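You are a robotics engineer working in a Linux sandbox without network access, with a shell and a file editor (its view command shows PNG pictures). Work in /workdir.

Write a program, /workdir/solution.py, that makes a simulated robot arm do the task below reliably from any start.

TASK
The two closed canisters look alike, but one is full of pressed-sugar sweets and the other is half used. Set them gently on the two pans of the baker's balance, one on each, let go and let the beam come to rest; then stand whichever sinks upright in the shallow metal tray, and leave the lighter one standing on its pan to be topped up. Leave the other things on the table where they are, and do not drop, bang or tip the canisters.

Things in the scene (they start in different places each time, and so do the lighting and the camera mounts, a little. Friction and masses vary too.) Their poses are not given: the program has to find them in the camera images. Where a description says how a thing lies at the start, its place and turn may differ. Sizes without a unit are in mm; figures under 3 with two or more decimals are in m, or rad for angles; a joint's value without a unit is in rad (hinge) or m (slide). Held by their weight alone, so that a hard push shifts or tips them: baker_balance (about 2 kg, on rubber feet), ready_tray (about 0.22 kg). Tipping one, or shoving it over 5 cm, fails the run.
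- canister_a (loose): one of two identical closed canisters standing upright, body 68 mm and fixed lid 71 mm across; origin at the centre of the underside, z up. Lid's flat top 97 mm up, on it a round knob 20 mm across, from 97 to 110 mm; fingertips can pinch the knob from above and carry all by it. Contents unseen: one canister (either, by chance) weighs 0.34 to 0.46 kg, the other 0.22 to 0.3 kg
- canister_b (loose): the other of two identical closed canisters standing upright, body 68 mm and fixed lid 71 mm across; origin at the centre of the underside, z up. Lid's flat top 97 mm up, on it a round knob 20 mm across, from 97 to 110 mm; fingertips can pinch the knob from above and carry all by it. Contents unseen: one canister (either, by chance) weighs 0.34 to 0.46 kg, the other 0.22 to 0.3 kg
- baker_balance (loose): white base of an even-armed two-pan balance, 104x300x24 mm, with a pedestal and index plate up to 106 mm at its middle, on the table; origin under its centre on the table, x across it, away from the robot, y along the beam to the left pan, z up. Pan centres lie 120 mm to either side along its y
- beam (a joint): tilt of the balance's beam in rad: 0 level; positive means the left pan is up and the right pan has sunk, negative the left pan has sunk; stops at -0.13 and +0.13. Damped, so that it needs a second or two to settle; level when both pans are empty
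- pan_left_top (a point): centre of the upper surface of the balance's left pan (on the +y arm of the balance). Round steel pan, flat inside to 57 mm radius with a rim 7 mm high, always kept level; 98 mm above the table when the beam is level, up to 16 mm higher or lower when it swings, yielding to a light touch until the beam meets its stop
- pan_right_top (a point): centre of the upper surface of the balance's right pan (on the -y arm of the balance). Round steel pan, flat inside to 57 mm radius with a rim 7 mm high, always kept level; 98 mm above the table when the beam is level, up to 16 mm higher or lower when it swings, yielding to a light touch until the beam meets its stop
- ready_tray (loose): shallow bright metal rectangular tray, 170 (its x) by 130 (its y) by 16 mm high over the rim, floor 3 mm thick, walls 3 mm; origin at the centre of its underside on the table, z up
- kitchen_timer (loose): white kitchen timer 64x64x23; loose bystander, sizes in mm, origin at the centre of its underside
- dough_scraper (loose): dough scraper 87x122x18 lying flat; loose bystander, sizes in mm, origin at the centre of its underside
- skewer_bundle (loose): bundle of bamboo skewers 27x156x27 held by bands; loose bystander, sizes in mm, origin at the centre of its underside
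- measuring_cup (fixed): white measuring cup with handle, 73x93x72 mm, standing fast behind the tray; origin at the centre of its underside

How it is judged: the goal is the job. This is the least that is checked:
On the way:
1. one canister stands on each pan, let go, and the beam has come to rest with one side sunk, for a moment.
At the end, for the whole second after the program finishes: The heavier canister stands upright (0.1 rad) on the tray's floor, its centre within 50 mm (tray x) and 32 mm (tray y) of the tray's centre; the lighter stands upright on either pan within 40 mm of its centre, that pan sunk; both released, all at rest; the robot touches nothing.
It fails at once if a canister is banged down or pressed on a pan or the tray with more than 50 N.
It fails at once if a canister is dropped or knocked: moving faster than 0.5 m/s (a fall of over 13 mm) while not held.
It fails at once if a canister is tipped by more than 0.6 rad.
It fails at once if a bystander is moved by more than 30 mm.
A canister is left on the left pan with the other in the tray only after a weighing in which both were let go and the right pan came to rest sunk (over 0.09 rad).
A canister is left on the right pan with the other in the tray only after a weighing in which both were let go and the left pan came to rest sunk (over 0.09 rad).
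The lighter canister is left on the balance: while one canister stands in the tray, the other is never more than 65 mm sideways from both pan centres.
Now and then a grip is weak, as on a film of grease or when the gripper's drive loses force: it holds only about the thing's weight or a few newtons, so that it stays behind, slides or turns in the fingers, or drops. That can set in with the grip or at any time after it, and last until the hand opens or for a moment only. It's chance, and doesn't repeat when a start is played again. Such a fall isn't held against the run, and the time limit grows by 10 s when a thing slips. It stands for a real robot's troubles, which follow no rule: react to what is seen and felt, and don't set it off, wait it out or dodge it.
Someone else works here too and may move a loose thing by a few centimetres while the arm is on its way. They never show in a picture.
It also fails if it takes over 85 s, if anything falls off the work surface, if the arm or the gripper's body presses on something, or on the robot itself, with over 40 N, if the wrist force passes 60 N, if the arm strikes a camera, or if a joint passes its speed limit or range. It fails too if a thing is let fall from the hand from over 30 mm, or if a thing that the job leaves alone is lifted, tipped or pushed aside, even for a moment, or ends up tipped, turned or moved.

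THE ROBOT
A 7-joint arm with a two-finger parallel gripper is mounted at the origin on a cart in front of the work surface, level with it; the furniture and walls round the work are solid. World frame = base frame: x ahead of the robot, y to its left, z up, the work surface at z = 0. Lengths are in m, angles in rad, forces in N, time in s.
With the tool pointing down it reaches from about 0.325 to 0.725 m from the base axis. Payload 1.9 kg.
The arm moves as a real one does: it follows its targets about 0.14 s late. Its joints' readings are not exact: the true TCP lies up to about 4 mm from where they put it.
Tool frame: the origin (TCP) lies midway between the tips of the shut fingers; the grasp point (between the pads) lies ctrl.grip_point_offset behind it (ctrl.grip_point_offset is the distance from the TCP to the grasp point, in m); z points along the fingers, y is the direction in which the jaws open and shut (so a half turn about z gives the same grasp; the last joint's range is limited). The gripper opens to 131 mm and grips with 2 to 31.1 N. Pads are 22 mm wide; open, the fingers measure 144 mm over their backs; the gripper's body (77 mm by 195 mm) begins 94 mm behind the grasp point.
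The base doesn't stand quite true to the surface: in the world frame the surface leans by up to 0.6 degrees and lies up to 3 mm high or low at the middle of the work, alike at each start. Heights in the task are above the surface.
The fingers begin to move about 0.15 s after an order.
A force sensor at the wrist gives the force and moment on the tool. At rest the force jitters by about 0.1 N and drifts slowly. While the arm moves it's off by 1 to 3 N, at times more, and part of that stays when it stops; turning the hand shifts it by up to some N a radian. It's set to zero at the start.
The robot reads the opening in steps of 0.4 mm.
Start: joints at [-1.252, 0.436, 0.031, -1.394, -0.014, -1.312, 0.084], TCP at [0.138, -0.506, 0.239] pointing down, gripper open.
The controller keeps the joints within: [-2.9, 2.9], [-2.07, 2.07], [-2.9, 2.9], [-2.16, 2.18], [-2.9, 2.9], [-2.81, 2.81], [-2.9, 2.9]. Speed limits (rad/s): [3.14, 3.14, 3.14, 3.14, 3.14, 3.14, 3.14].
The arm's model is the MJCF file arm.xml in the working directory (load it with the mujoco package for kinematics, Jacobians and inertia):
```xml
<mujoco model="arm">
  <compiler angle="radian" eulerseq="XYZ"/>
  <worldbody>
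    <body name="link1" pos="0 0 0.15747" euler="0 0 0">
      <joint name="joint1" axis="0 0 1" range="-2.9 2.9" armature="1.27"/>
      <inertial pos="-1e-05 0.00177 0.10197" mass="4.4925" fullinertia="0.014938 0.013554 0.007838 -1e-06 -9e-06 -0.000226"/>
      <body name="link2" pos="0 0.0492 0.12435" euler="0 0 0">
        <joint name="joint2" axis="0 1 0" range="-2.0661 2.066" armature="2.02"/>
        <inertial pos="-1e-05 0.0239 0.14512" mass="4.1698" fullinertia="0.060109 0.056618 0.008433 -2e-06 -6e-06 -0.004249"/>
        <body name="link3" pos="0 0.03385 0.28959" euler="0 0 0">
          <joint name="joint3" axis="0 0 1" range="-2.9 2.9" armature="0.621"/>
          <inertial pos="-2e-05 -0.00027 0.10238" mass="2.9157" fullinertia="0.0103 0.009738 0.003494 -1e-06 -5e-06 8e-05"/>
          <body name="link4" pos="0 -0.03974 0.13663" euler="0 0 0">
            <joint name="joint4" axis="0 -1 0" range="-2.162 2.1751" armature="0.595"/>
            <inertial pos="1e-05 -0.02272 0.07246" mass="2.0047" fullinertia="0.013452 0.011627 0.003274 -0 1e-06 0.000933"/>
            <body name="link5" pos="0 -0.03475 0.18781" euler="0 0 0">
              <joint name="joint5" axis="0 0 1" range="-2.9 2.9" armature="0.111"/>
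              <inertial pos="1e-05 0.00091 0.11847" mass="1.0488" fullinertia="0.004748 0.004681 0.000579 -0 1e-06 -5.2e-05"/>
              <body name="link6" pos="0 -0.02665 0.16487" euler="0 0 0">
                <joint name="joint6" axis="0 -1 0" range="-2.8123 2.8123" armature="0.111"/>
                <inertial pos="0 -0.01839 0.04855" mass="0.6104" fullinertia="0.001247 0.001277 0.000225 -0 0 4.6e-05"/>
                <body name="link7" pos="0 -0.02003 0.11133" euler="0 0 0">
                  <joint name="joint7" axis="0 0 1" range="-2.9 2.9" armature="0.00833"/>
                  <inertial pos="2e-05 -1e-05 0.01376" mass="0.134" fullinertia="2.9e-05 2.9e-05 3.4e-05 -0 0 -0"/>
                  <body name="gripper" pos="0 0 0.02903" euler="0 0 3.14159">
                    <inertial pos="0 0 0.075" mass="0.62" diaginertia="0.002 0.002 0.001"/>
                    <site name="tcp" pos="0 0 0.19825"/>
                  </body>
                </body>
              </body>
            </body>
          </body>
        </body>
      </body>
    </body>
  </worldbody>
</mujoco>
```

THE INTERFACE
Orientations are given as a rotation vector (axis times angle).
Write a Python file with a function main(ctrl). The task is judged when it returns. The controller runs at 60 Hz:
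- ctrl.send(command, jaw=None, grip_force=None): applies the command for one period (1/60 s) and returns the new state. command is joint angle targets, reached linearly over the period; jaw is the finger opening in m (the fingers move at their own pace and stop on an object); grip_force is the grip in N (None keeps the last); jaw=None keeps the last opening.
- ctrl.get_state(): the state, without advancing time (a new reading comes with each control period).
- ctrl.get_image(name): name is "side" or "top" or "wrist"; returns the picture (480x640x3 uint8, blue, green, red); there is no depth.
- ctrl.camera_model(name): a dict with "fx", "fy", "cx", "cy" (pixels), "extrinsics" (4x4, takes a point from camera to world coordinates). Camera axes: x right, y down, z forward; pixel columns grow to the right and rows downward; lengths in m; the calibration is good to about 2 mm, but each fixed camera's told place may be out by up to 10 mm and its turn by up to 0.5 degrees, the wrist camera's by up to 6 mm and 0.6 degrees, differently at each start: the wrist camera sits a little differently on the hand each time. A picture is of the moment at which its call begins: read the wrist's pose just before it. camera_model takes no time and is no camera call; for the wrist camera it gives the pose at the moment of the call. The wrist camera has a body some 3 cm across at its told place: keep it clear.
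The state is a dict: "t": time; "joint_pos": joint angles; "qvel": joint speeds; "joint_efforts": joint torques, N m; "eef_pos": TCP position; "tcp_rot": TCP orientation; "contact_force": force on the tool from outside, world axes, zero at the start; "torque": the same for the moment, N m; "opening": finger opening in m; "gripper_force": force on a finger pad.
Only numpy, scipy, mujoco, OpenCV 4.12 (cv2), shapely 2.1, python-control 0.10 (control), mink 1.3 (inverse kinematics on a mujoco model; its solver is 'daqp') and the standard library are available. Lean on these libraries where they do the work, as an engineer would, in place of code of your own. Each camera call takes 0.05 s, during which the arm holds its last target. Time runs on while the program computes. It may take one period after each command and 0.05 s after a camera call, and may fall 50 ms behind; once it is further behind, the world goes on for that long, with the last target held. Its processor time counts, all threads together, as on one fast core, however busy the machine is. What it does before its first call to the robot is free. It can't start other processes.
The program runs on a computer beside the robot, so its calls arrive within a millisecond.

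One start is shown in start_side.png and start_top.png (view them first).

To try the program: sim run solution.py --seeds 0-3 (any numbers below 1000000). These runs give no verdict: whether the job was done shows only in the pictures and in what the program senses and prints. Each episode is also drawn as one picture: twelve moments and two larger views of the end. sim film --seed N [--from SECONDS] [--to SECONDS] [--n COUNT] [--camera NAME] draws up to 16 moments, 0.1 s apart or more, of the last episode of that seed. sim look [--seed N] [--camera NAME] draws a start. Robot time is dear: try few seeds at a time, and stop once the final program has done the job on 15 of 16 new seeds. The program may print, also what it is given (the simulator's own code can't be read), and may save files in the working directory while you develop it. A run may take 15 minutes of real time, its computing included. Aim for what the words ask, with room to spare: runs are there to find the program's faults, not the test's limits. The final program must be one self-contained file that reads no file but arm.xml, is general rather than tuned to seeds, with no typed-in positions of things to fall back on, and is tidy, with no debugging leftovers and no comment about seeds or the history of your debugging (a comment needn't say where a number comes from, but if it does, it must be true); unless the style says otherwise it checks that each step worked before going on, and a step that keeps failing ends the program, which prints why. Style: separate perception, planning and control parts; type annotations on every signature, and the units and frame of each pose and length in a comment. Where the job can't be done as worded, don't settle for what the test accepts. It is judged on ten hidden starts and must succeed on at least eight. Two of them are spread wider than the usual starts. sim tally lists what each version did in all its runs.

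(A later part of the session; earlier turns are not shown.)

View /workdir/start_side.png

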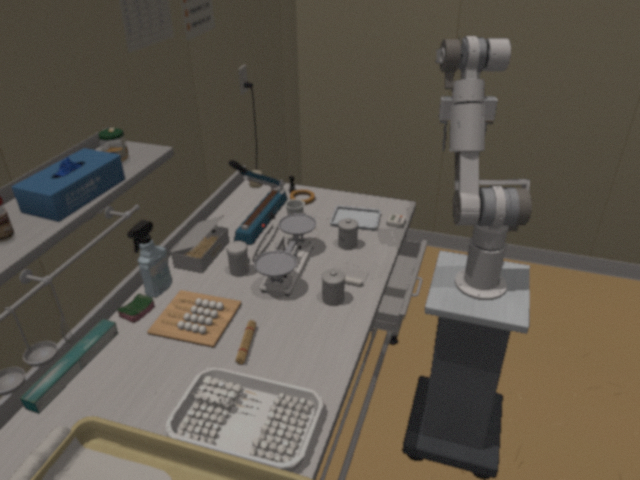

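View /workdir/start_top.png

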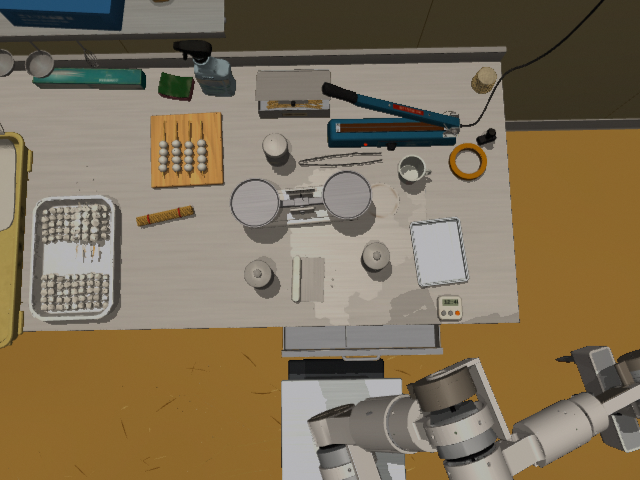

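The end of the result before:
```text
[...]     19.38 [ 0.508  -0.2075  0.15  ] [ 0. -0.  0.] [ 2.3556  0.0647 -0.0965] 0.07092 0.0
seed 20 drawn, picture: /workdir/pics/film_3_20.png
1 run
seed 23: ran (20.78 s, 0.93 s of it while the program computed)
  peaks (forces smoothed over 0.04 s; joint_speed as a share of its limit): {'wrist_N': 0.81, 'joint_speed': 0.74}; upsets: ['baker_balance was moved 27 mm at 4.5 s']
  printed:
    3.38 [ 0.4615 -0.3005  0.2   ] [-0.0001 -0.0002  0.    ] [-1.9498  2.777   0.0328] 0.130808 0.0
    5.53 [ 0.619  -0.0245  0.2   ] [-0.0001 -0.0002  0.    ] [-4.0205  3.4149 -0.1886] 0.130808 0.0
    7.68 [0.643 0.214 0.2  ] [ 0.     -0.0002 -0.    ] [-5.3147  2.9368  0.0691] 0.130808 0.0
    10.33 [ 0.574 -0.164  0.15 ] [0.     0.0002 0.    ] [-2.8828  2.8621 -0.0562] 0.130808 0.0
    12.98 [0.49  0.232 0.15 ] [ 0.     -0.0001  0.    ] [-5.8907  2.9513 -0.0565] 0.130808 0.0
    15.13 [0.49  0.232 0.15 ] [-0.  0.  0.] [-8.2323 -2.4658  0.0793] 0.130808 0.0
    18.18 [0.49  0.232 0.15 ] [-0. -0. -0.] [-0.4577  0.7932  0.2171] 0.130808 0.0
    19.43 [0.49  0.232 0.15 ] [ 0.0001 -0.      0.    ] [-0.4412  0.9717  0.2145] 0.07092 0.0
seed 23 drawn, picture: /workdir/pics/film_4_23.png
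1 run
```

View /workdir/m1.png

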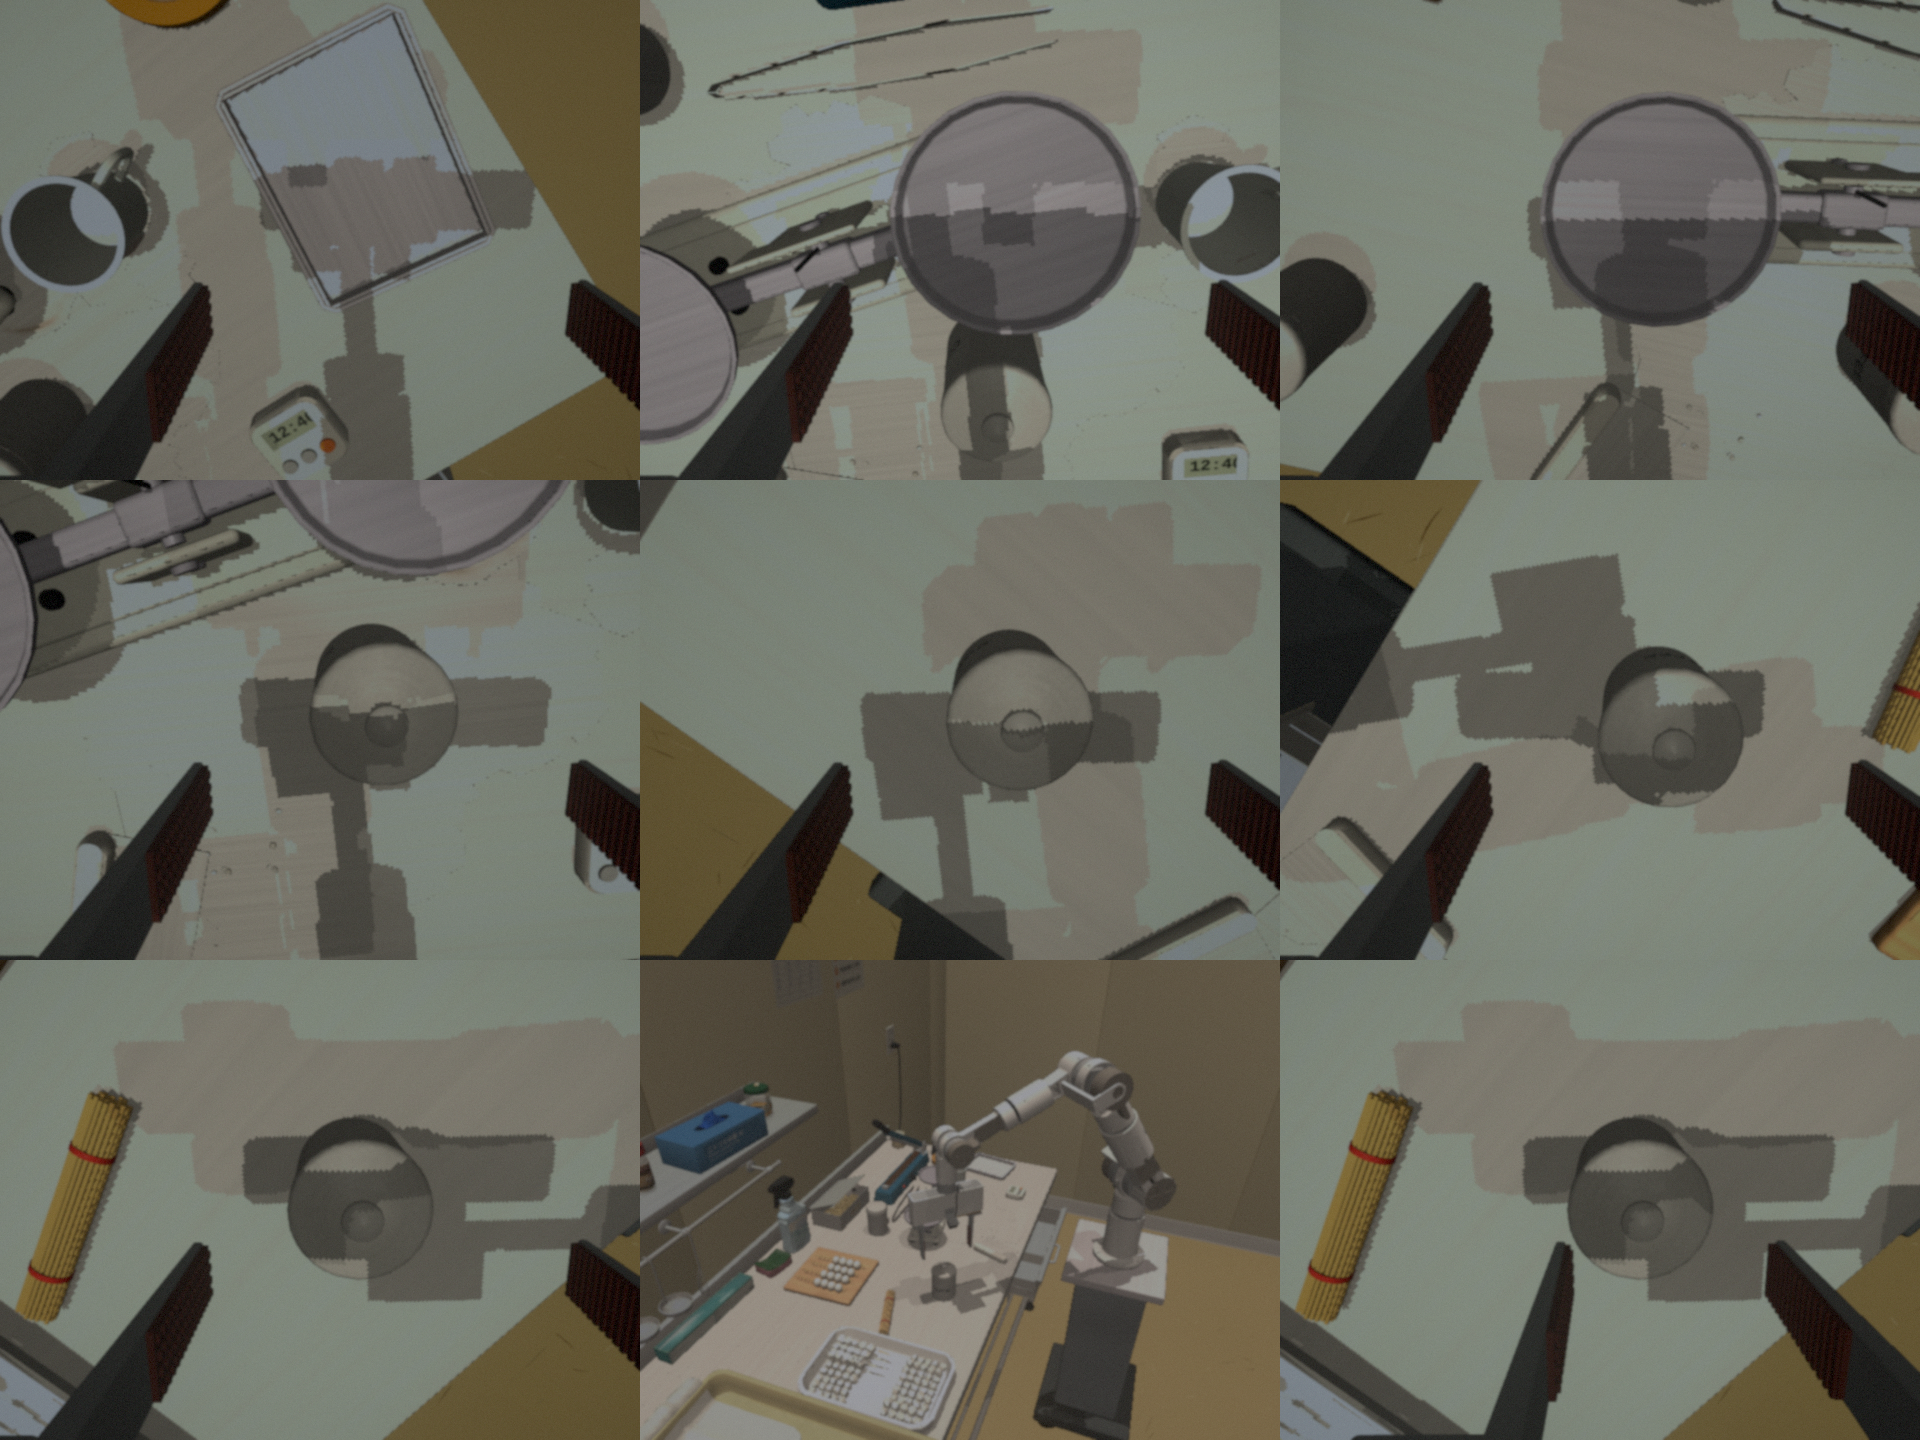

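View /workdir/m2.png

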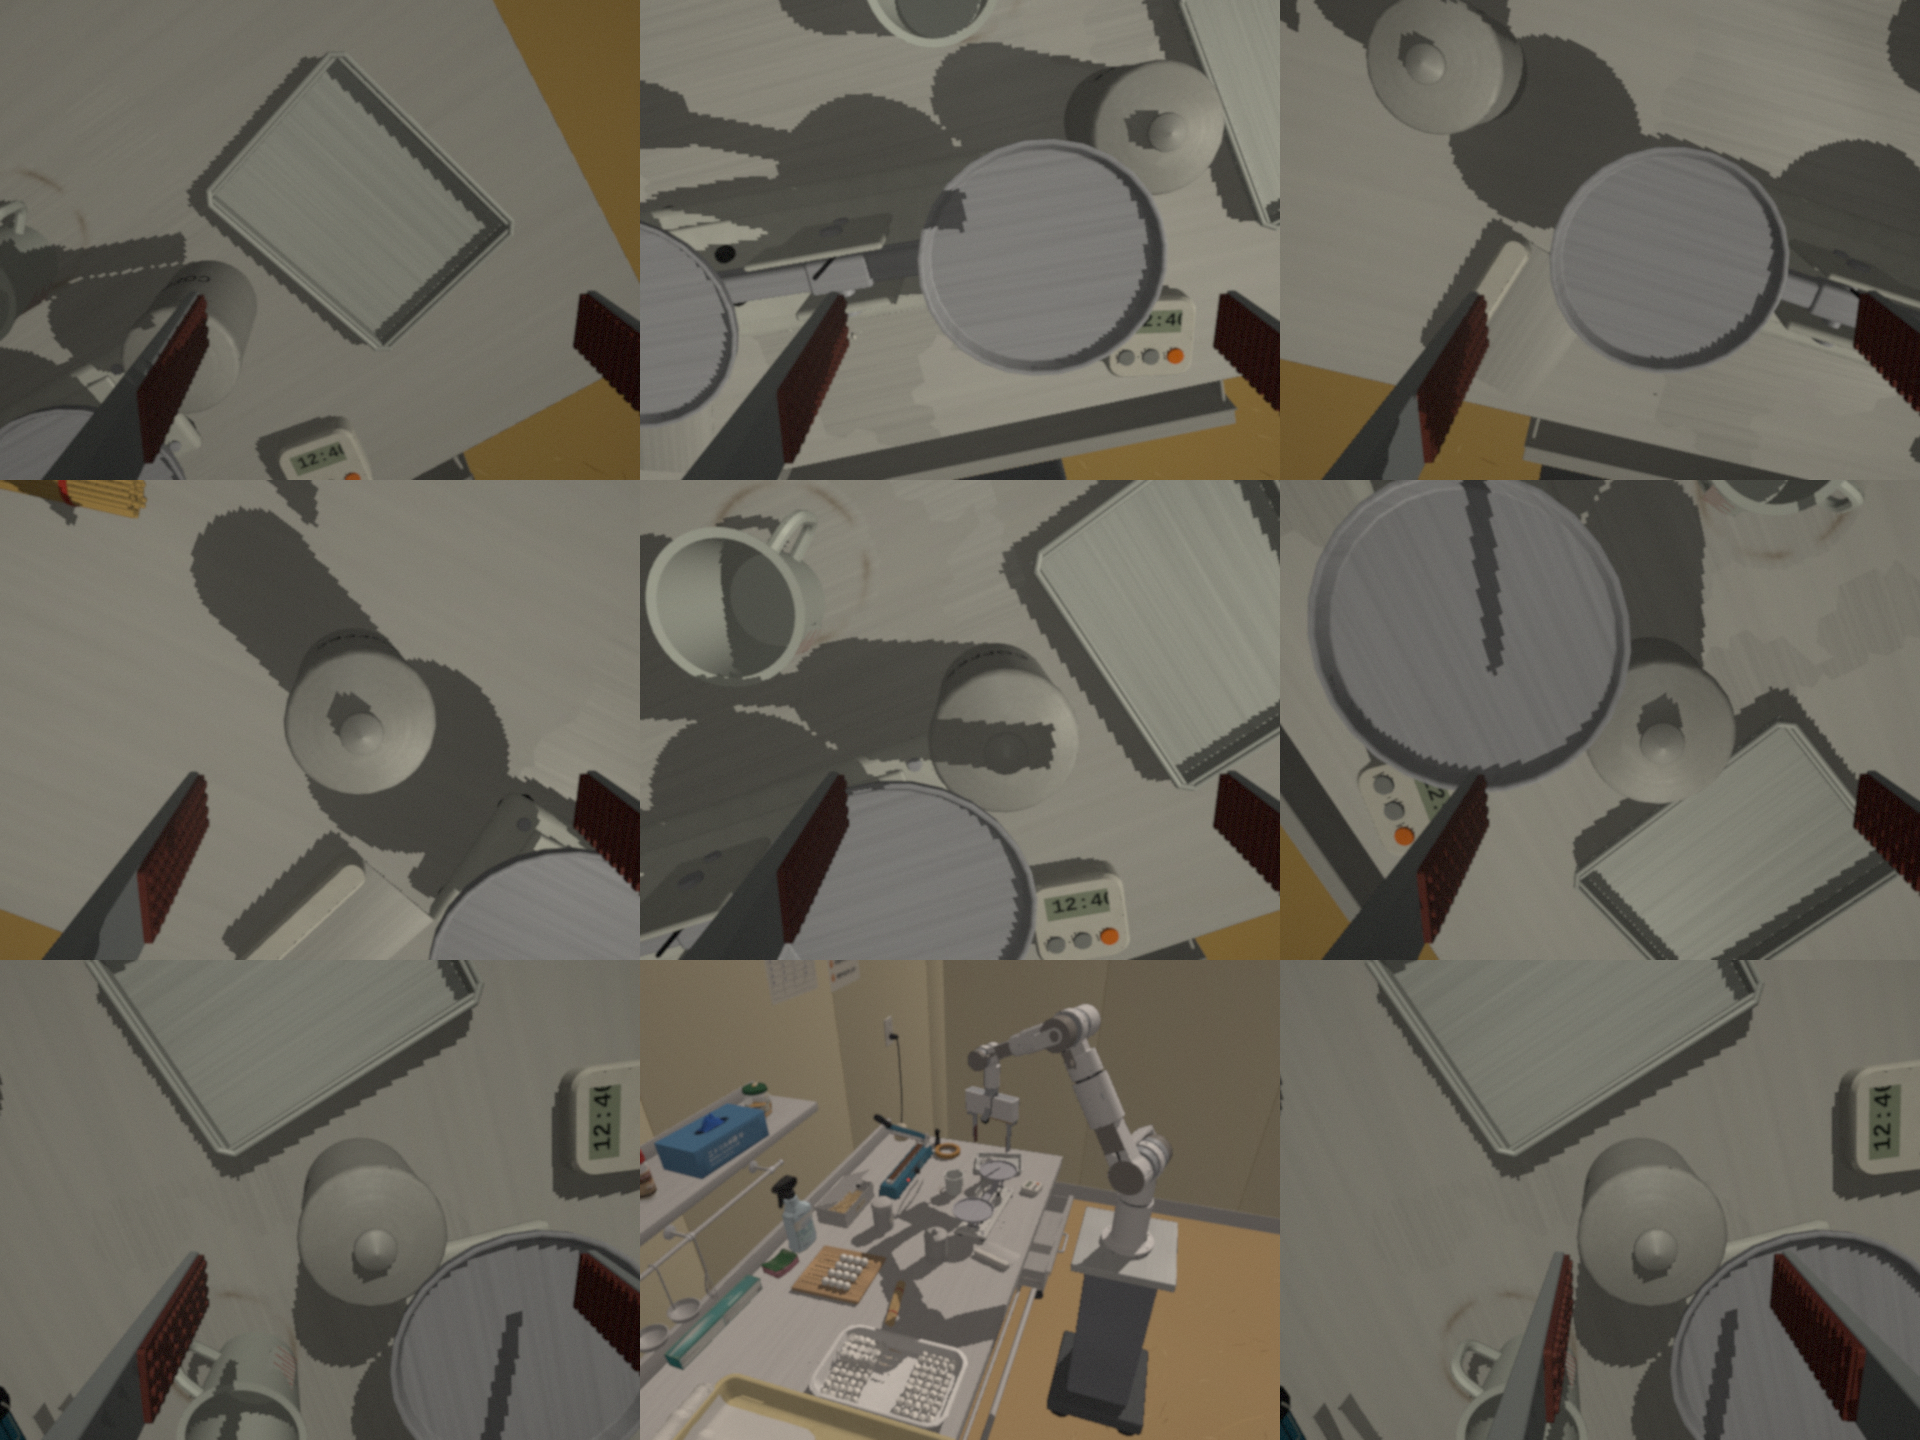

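```bash
cd /workdir; mkdir -p src; cat > src/a_head.py <<'E'
"""Weigh two canisters on a baker's balance and stand the heavier one in the tray.

Lengths are in m, angles in rad, forces in N and times in s. Poses are in the world
(base) frame unless a comment names another. The hand always points down; its yaw is
the heading of the tool's x axis about the world's z axis.
"""
from __future__ import annotations

import itertools
from dataclasses import dataclass, field
from typing import Any, Callable, Sequence

import cv2
import mink
import mujoco
import numpy as np
from scipy.interpolate import interp1d
from scipy.ndimage import gaussian_filter1d
from scipy.optimize import least_squares
from scipy.spatial.transform import Rotation
from shapely import affinity
from shapely.geometry import LineString, Point, Polygon, box

Array = np.ndarray

# The things (m; heights above the table, or above a canister's underside).
LID_RADIUS = 0.0355
LID_HEIGHT = 0.097
KNOB_RADIUS = 0.010
KNOB_HEIGHT = 0.110
PAN_RADIUS = 0.061
PAN_HEIGHT = 0.098
PAN_RIM = 0.007
PAN_SWING = 0.0156
PAN_SPACING = 0.240
BALANCE_BASE = (0.300, 0.104, 0.024)
TRAY_SIZE = (0.170, 0.130, 0.016)
TRAY_FLOOR = 0.003

# The robot (m; the hand's sizes are in the tool frame).
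REACH = (0.30, 0.78)            # ring about the base axis in which things are sought
PAD_WIDTH = 0.022
HAND_BODY = (0.077, 0.195)      # along tool x and y
HAND_BODY_START = 0.105         # behind the TCP
UP = np.array([0.0, 0.0, 1.0])


class StepFailed(Exception):
    """A step of the job cannot be done; the message says why."""


E
cat > src/b_perc.py <<'E'
# ======================================================================================
# Perception
# ======================================================================================

@dataclass
class View:
    """A picture and the camera that took it."""

    image: Array        # BGR
    intrinsics: Array   # 3x3, pixels
    pose: Array         # 4x4, camera to world, m

    def matrix(self) -> Array:
        """The 3x4 projection from world points (m) to pixels."""
        return self.intrinsics @ np.linalg.inv(self.pose)[:3]

    def project(self, points: Array) -> Array:
        """Pixels (N, 2) of world points (N, 3; m)."""
        matrix = self.matrix()
        pixels = points @ matrix[:, :3].T + matrix[:, 3]
        return pixels[:, :2] / pixels[:, 2:]


@dataclass
class Outline:
    """Samples of a thing's edges about its centre, in world axes."""

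    points: Array       # (N, 3), m
    tangents: Array     # (N, 3), unit vectors


def circle_outline(radius: float) -> Outline:
    """A level circle; radius in m."""
    angle = np.linspace(0, 2 * np.pi, 180, endpoint=False)
    spokes = np.c_[np.cos(angle), np.sin(angle), np.zeros_like(angle)]
    return Outline(radius * spokes, np.cross(UP, spokes))


def segment_outline(segments: Array) -> Outline:
    """Straight edges without their corners; segments (N, 2, 3) are end points in m."""
    share = np.linspace(0.08, 0.92, 45)[:, None]
    points = np.vstack([a + share * (b - a) for a, b in segments])
    tangents = [(b - a) / np.linalg.norm(b - a) for a, b in segments]
    return Outline(points, np.repeat(tangents, len(share), axis=0))


def tray_outline(yaw: float) -> Outline:
    """The middle of the tray's rim, turned by yaw (rad, world)."""
    half = np.array([TRAY_SIZE[0] / 2 - 0.002, TRAY_SIZE[1] / 2 - 0.002, 0.0])
    corners = half * np.array([[1, 1, 0], [-1, 1, 0], [-1, -1, 0], [1, -1, 0]])
    corners = Rotation.from_rotvec(yaw * UP).apply(corners)
    return segment_outline(np.stack([corners, np.roll(corners, -1, axis=0)], axis=1))


class EdgeMap:
    """Edge directions of a picture, redrawn to scale on a level plane."""

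    def __init__(self, view: View, centre: Array, half_size: Sequence[float], cell: float) -> None:
        """The patch lies about centre (world, m); half_size (x, y) and cell are in m."""
        self.cell = cell
        self.origin = centre - np.r_[half_size, 0.0]
        x, y, z = self.origin
        to_picture = view.matrix() @ np.array([[cell, 0, x], [0, cell, y], [0, 0, z], [0, 0, 1]])
        size = tuple(int(2 * half / cell) + 1 for half in half_size)
        flags = cv2.INTER_CUBIC | cv2.WARP_INVERSE_MAP
        patch = cv2.warpPerspective(view.image, to_picture, size, flags=flags,
                                    borderMode=cv2.BORDER_REPLICATE)
        seen = cv2.warpPerspective(np.ones(view.image.shape[:2], np.uint8), to_picture, size,
                                   flags=cv2.INTER_NEAREST | cv2.WARP_INVERSE_MAP)
        gx, gy = cv2.Scharr(patch, -1, 1, 0) / 32, cv2.Scharr(patch, -1, 0, 1) / 32
        xx, yy, xy = (seen * cv2.GaussianBlur(cv2.transform(g, np.full((1, 3), 1 / 3)), (0, 0), 0.9)
                      for g in (gx * gx, gy * gy, gx * gy))
        self.energy = xx + yy
        self.direction = (xx - yy, 2 * xy)      # doubled angle, so either polarity counts

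    def match(self, outline: Outline, noise: float) -> Array:
        """How well (-1..1) the outline fits about each cell; noise is in grey levels per cell."""
        half = int(np.abs(outline.points).max() / self.cell) + 2
        column, row = np.round(outline.points[:, :2].T / self.cell).astype(int) + half
        normal = 2 * np.arctan2(outline.tangents[:, 0], -outline.tangents[:, 1])
        score = np.zeros_like(self.energy)
        for part, weights in zip(self.direction, (np.cos(normal), np.sin(normal))):
            kernel = np.zeros((2 * half + 1, 2 * half + 1), np.float32)
            np.add.at(kernel, (row, column), weights / len(weights))
            score += cv2.filter2D(part / (self.energy + noise ** 2), -1, kernel,
                                  borderType=cv2.BORDER_CONSTANT)
        return score

    def plainness(self, inner: float, outer: float) -> Array:
        """How free of strong edges (0..1) a ring (radii in m) about each cell is."""
        half = int(outer / self.cell) + 1
        radius = self.cell * np.hypot(*np.mgrid[-half:half + 1, -half:half + 1])
        kernel = ((radius > inner) & (radius < outer)).astype(np.float32)
        strong = np.hypot(*self.direction) / (self.energy + 25.0)
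        return 1 - cv2.filter2D(strong, -1, kernel / kernel.sum())

    def distance_from(self, point: Array) -> Array:
        """Level distance (m) of each cell from a point (world, m)."""
        row, column = np.indices(self.energy.shape)
        x, y = self.origin[:2] - point[:2]
        return np.hypot(x + self.cell * column, y + self.cell * row)

    def peaks(self, score: Array, count: int) -> list[Sighting]:
        """The best places of a score map, best first and at least 0.05 m apart."""
        score = score.astype(np.float32)
        found = []
        for _ in range(count):
            _, value, _, place = cv2.minMaxLoc(score)
            found.append(Sighting(self.origin + self.cell * np.r_[place, 0.0], value))
            cv2.circle(score, place, int(0.05 / self.cell), -1.0, -1)
        return found


@dataclass
class Sighting:
    """Where an outline was seen and how well it fitted."""

    centre: Array       # world, m
    score: float
    yaw: float = 0.0    # world, rad


def fit_outline(view: View, outline: Outline, centre: Array, spans: Sequence[int],
                free_height: bool = True) -> Sighting:
    """Shift an outline from centre (world, m) onto the picture's edges.

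    Each round looks for edges within one of the spans (pixels) across the outline. The
    score is the share of the outline that ends up on an edge.
    """
    picture = np.log(view.image + 15.0)
    free = np.eye(3)[:3 if free_height else 2]
    score = 0.0
    for span in spans:
        pixels = view.project(outline.points + centre)
        along = view.project(outline.points + centre + 1e-4 * outline.tangents) - pixels
        across = along[:, ::-1] * [1, -1] / np.linalg.norm(along, axis=1, keepdims=True)
        steps = np.arange(-span - 1, span + 1.01, 0.25)
        grid = (pixels[:, None] + steps[:, None] * across[:, None]).astype(np.float32)
        profiles = cv2.remap(picture, grid, None, cv2.INTER_CUBIC, borderMode=cv2.BORDER_REPLICATE)
        contrast = np.linalg.norm(cv2.blur(profiles[:, 8:] - profiles[:, :-8], (1, 3)), axis=2)
        edges = pixels + steps[4:-4][contrast.argmax(axis=1), None] * across
        usable = (contrast.max(axis=1) > 0.03) & np.all(
            (edges > 2) & (edges < np.array(picture.shape[1::-1]) - 3), axis=1)
        if usable.sum() < 20:
            return Sighting(centre, 0.0)

        def misfit(shift: Array) -> Array:
            """Pixels between the edges and the outline after a shift (world axes, m)."""
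            gap = view.project(outline.points + centre + shift @ free) - edges
            return np.sum(gap * across, axis=1)[usable]

        fit = least_squares(misfit, np.zeros(len(free)), loss="cauchy", f_scale=span / 6,
                            x_scale=1e-3, max_nfev=12)
        centre = centre + fit.x @ free
        score = float(np.sum(np.abs(fit.fun) < 1.0)) / len(usable)
    return Sighting(centre, score)


def search_circle(view: View, radius: float, guess: Array, spread: float,
                  rises: Sequence[float]) -> Sighting:
    """The best level circle (radius in m) within spread (m) of the ray through guess (world, m).

    The rises (m) are the heights above the guess that are tried.
    """
    ray = guess - view.pose[:3, 3]
    scales = [ray[2] / (ray[2] + rise) for rise in rises]
    half = max(scales) * radius + spread + 0.004
    edges = EdgeMap(view, guess, (half, half), 0.0008)
    near = edges.distance_from(guess) < spread
    found = []
    for scale in scales:
        peak = edges.peaks(near * edges.match(circle_outline(scale * radius), 1.0), 1)[0]
        centre = view.pose[:3, 3] + (peak.centre - view.pose[:3, 3]) / scale
        found.append(Sighting(centre, peak.score))
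    return max(found, key=lambda sighting: sighting.score)


def mount_error(view: View, tool: Array, opening: float) -> Sighting:
    ends = []
    for y in (-opening / 2, opening / 2):
        corner = [-PAD_WIDTH / 2, y, 0.0]
        ends += [corner, [PAD_WIDTH / 2, y, 0.0], corner, [-PAD_WIDTH / 2, y, -0.03]]
    pads = segment_outline((np.array(ends) @ tool[:3, :3].T).reshape(-1, 2, 3))
    seen = fit_outline(view, pads, tool[:3, 3], (28, 14, 7, 4))
    return Sighting(tool[:3, :3].T @ (tool[:3, 3] - seen.centre), seen.score)
E
cat src/a_head.py src/b_perc.py > perc.py
cat > t1.py <<'E'
from perc import *
import pickle,glob,time
np.set_printoptions(precision=1,suppress=True)
def mk(s,M,im):
    T=np.eye(4);T[:3,:3]=Rotation.from_rotvec(s['tcp_rot']).as_matrix();T[:3,3]=s['eef_pos']
    return View(cv2.GaussianBlur(im.astype(np.float32),(0,0),.8),np.array([[M['fx'],0,M['cx']],[0,M['fy'],M['cy']],[0,0,1]]),M['extrinsics']),T
O=[]
for f in sorted(glob.glob('data/p1*')):
    log,ims=pickle.load(open(f,'rb'));print(f);A=[]
    for tag,n,s,M,im in ims:
        if n!='wrist':continue
        v,T=mk(s,M,im);e=mount_error(v,T,s['opening']);print(tag,'mount',e.centre*1e3,round(e.score,2),end=' ')
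        if tag=='tray':print((np.linalg.inv(T)@v.pose)[:3,3]*1e3,M['fx']);continue
        t=time.process_time();r,z=(LID_RADIUS,.097) if tag=='can' else (PAN_RADIUS,.105)
        c=search_circle(v,r,np.r_[T[:2,3],z],.06,np.arange(-.015,.016,.005));g=fit_outline(v,circle_outline(r),c.centre,(4,3))
        print(c.centre*1e3,round(c.score,2),g.centre*1e3,round(g.score,2),round(time.process_time()-t,2));A.append((T,g.centre))
        im=im.copy()
        for p in v.project(circle_outline(r).points[::4]+g.centre):im[int(round(p[1])),int(round(p[0]))]=(0,0,255)
        u=v.project(g.centre[None])[0];O.append(cv2.resize(cv2.getRectSubPix(im,(270,270) if tag=='pan' else (180,180),tuple(np.round(u)+.5)),(280,280)))
    A=A[-4:-1];X=np.vstack([np.c_[np.eye(2),-T[:2,:2]] for T,_ in A]);y=np.concatenate([c[:2] for _,c in A]);sol=np.linalg.lstsq(X,y)[0];print('yaw-based',sol*1e3,(X@sol-y)*1e3)
cv2.imwrite('m1.png',np.vstack([np.hstack(O[i:i+7]) for i in (0,7,14)]))
E
python t1.py
```

View /workdir/m1.png

```text
data/p1_1799214608.51.pkl
tray mount [-1.9 -0.  -1.1] 0.87 [  78.   -22.1 -179. ] 531.5550305898927
pan mount [-1.9  0.  -1. ] 0.88 [652.8 -82.2  95. ] 0.93 [652.9 -82.4  95.9] 1.0 0.08
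pan mount [7.1 4.5 3.5] 0.68 [602.8 153.1 105. ] 0.94 [601.7 152.1 103.1] 0.49 0.08
can mount [-1.8  0.1 -1. ] 0.86 [524.5 -59.1  82. ] 0.88 [525.  -59.3  83.9] 0.82 0.05
can mount [-1.9  0.  -1. ] 0.86 [451.9 371.3  82. ] 0.87 [451.6 370.8  82. ] 0.8 0.05
can mount [-1.9 -0.  -1.1] 0.83 [453.  370.8  82. ] 0.9 [452.9 370.9  81.8] 0.82 0.05
can mount [-1.9  0.  -1.1] 0.87 [451.3 371.6  82. ] 0.9 [451.1 372.2  81.7] 0.93 0.05
can mount [-1.8 -0.1 -1. ] 0.96 [451.3 372.5  82. ] 0.91 [451.1 372.2  81.7] 0.93 0.05
yaw-based [452.1 371.6   1.   -0.3] [-0.1 -0.   0.   0.1  0.1 -0. ]
data/p1_1799214634.23.pkl
tray mount [-0.7 -0.   6. ] 0.91 [  78.  -22. -179.] 531.5550305898927
pan mount [-0.7 -0.   6. ] 0.9 [ 460.8 -124.9  120. ] 0.91 [ 463.3 -125.2  125.5] 0.66 0.08
pan mount [-0.7  0.   5.9] 0.86 [475.2 116.3 115. ] 0.95 [476.5 116.  115.5] 0.62 0.08
can mount [-0.5  0.   6.1] 0.9 [539.6 254.2  82. ] 0.97 [541.1 256.3  86.9] 0.66 0.05
can mount [-0.8 -0.   6. ] 0.91 [ 507.5 -201.5   87. ] 0.83 [ 508.7 -201.3   89.8] 0.64 0.05
can mount [-0.6  0.1  6. ] 0.86 [ 510.1 -208.8   82. ] 0.7 [ 510.9 -207.8   85.9] 0.47 0.05
can mount [-0.7 -0.1  5.9] 0.91 [ 512.1 -197.5   82. ] 0.92 [ 512.  -199.6   89.9] 0.7 0.05
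can mount [-0.5 -0.2  5.6] 0.94 [ 512.1 -196.7   82. ] 0.92 [ 512.  -199.5   89.8] 0.7 0.05
yaw-based [ 512.  -203.3    3.9   -0.5] [-0.6 -1.  -0.2  0.8  0.7  0.2]
data/p1_1799214661.61.pkl
tray mount [ 1.2 -0.3  9.4] 0.85 [  78.  -22. -179.] 531.5550305898927
pan mount [ 1.  -0.4  9.3] 0.87 [642.6   1.1 110. ] 0.94 [643.6   1.8 107.4] 0.56 0.08
pan mount [ 1.  -0.3  9.4] 0.83 [663.6 237.7 120. ] 0.91 [664.1 238.7 124.2] 0.85 0.07
can mount [ 0.8 -0.4  9.6] 0.82 [ 570.2 -160.8   87. ] 0.9 [ 573.6 -161.2   94.7] 0.9 0.05
can mount [ 1.  -0.3  9.4] 0.83 [487.8 235.1  87. ] 0.89 [489.3 235.4  92.1] 0.81 0.05
can mount [ 1.1 -0.4  9.3] 0.69 [496.7 233.9  87. ] 0.91 [495.  235.3  92.8] 0.79 0.05
can mount [ 1.  -0.3  9.5] 0.86 [487.1 243.3  87. ] 0.88 [486.9 243.7  86.8] 0.67 0.05
can mount [ 1.3 -0.6  9.1] 0.97 [487.2 244.1  87. ] 0.87 [486.9 243.6  86.9] 0.66 0.06
yaw-based [491.8 239.7   5.1  -2.2] [-1.1  0.1  0.6  0.4  0.5 -0.6]
```

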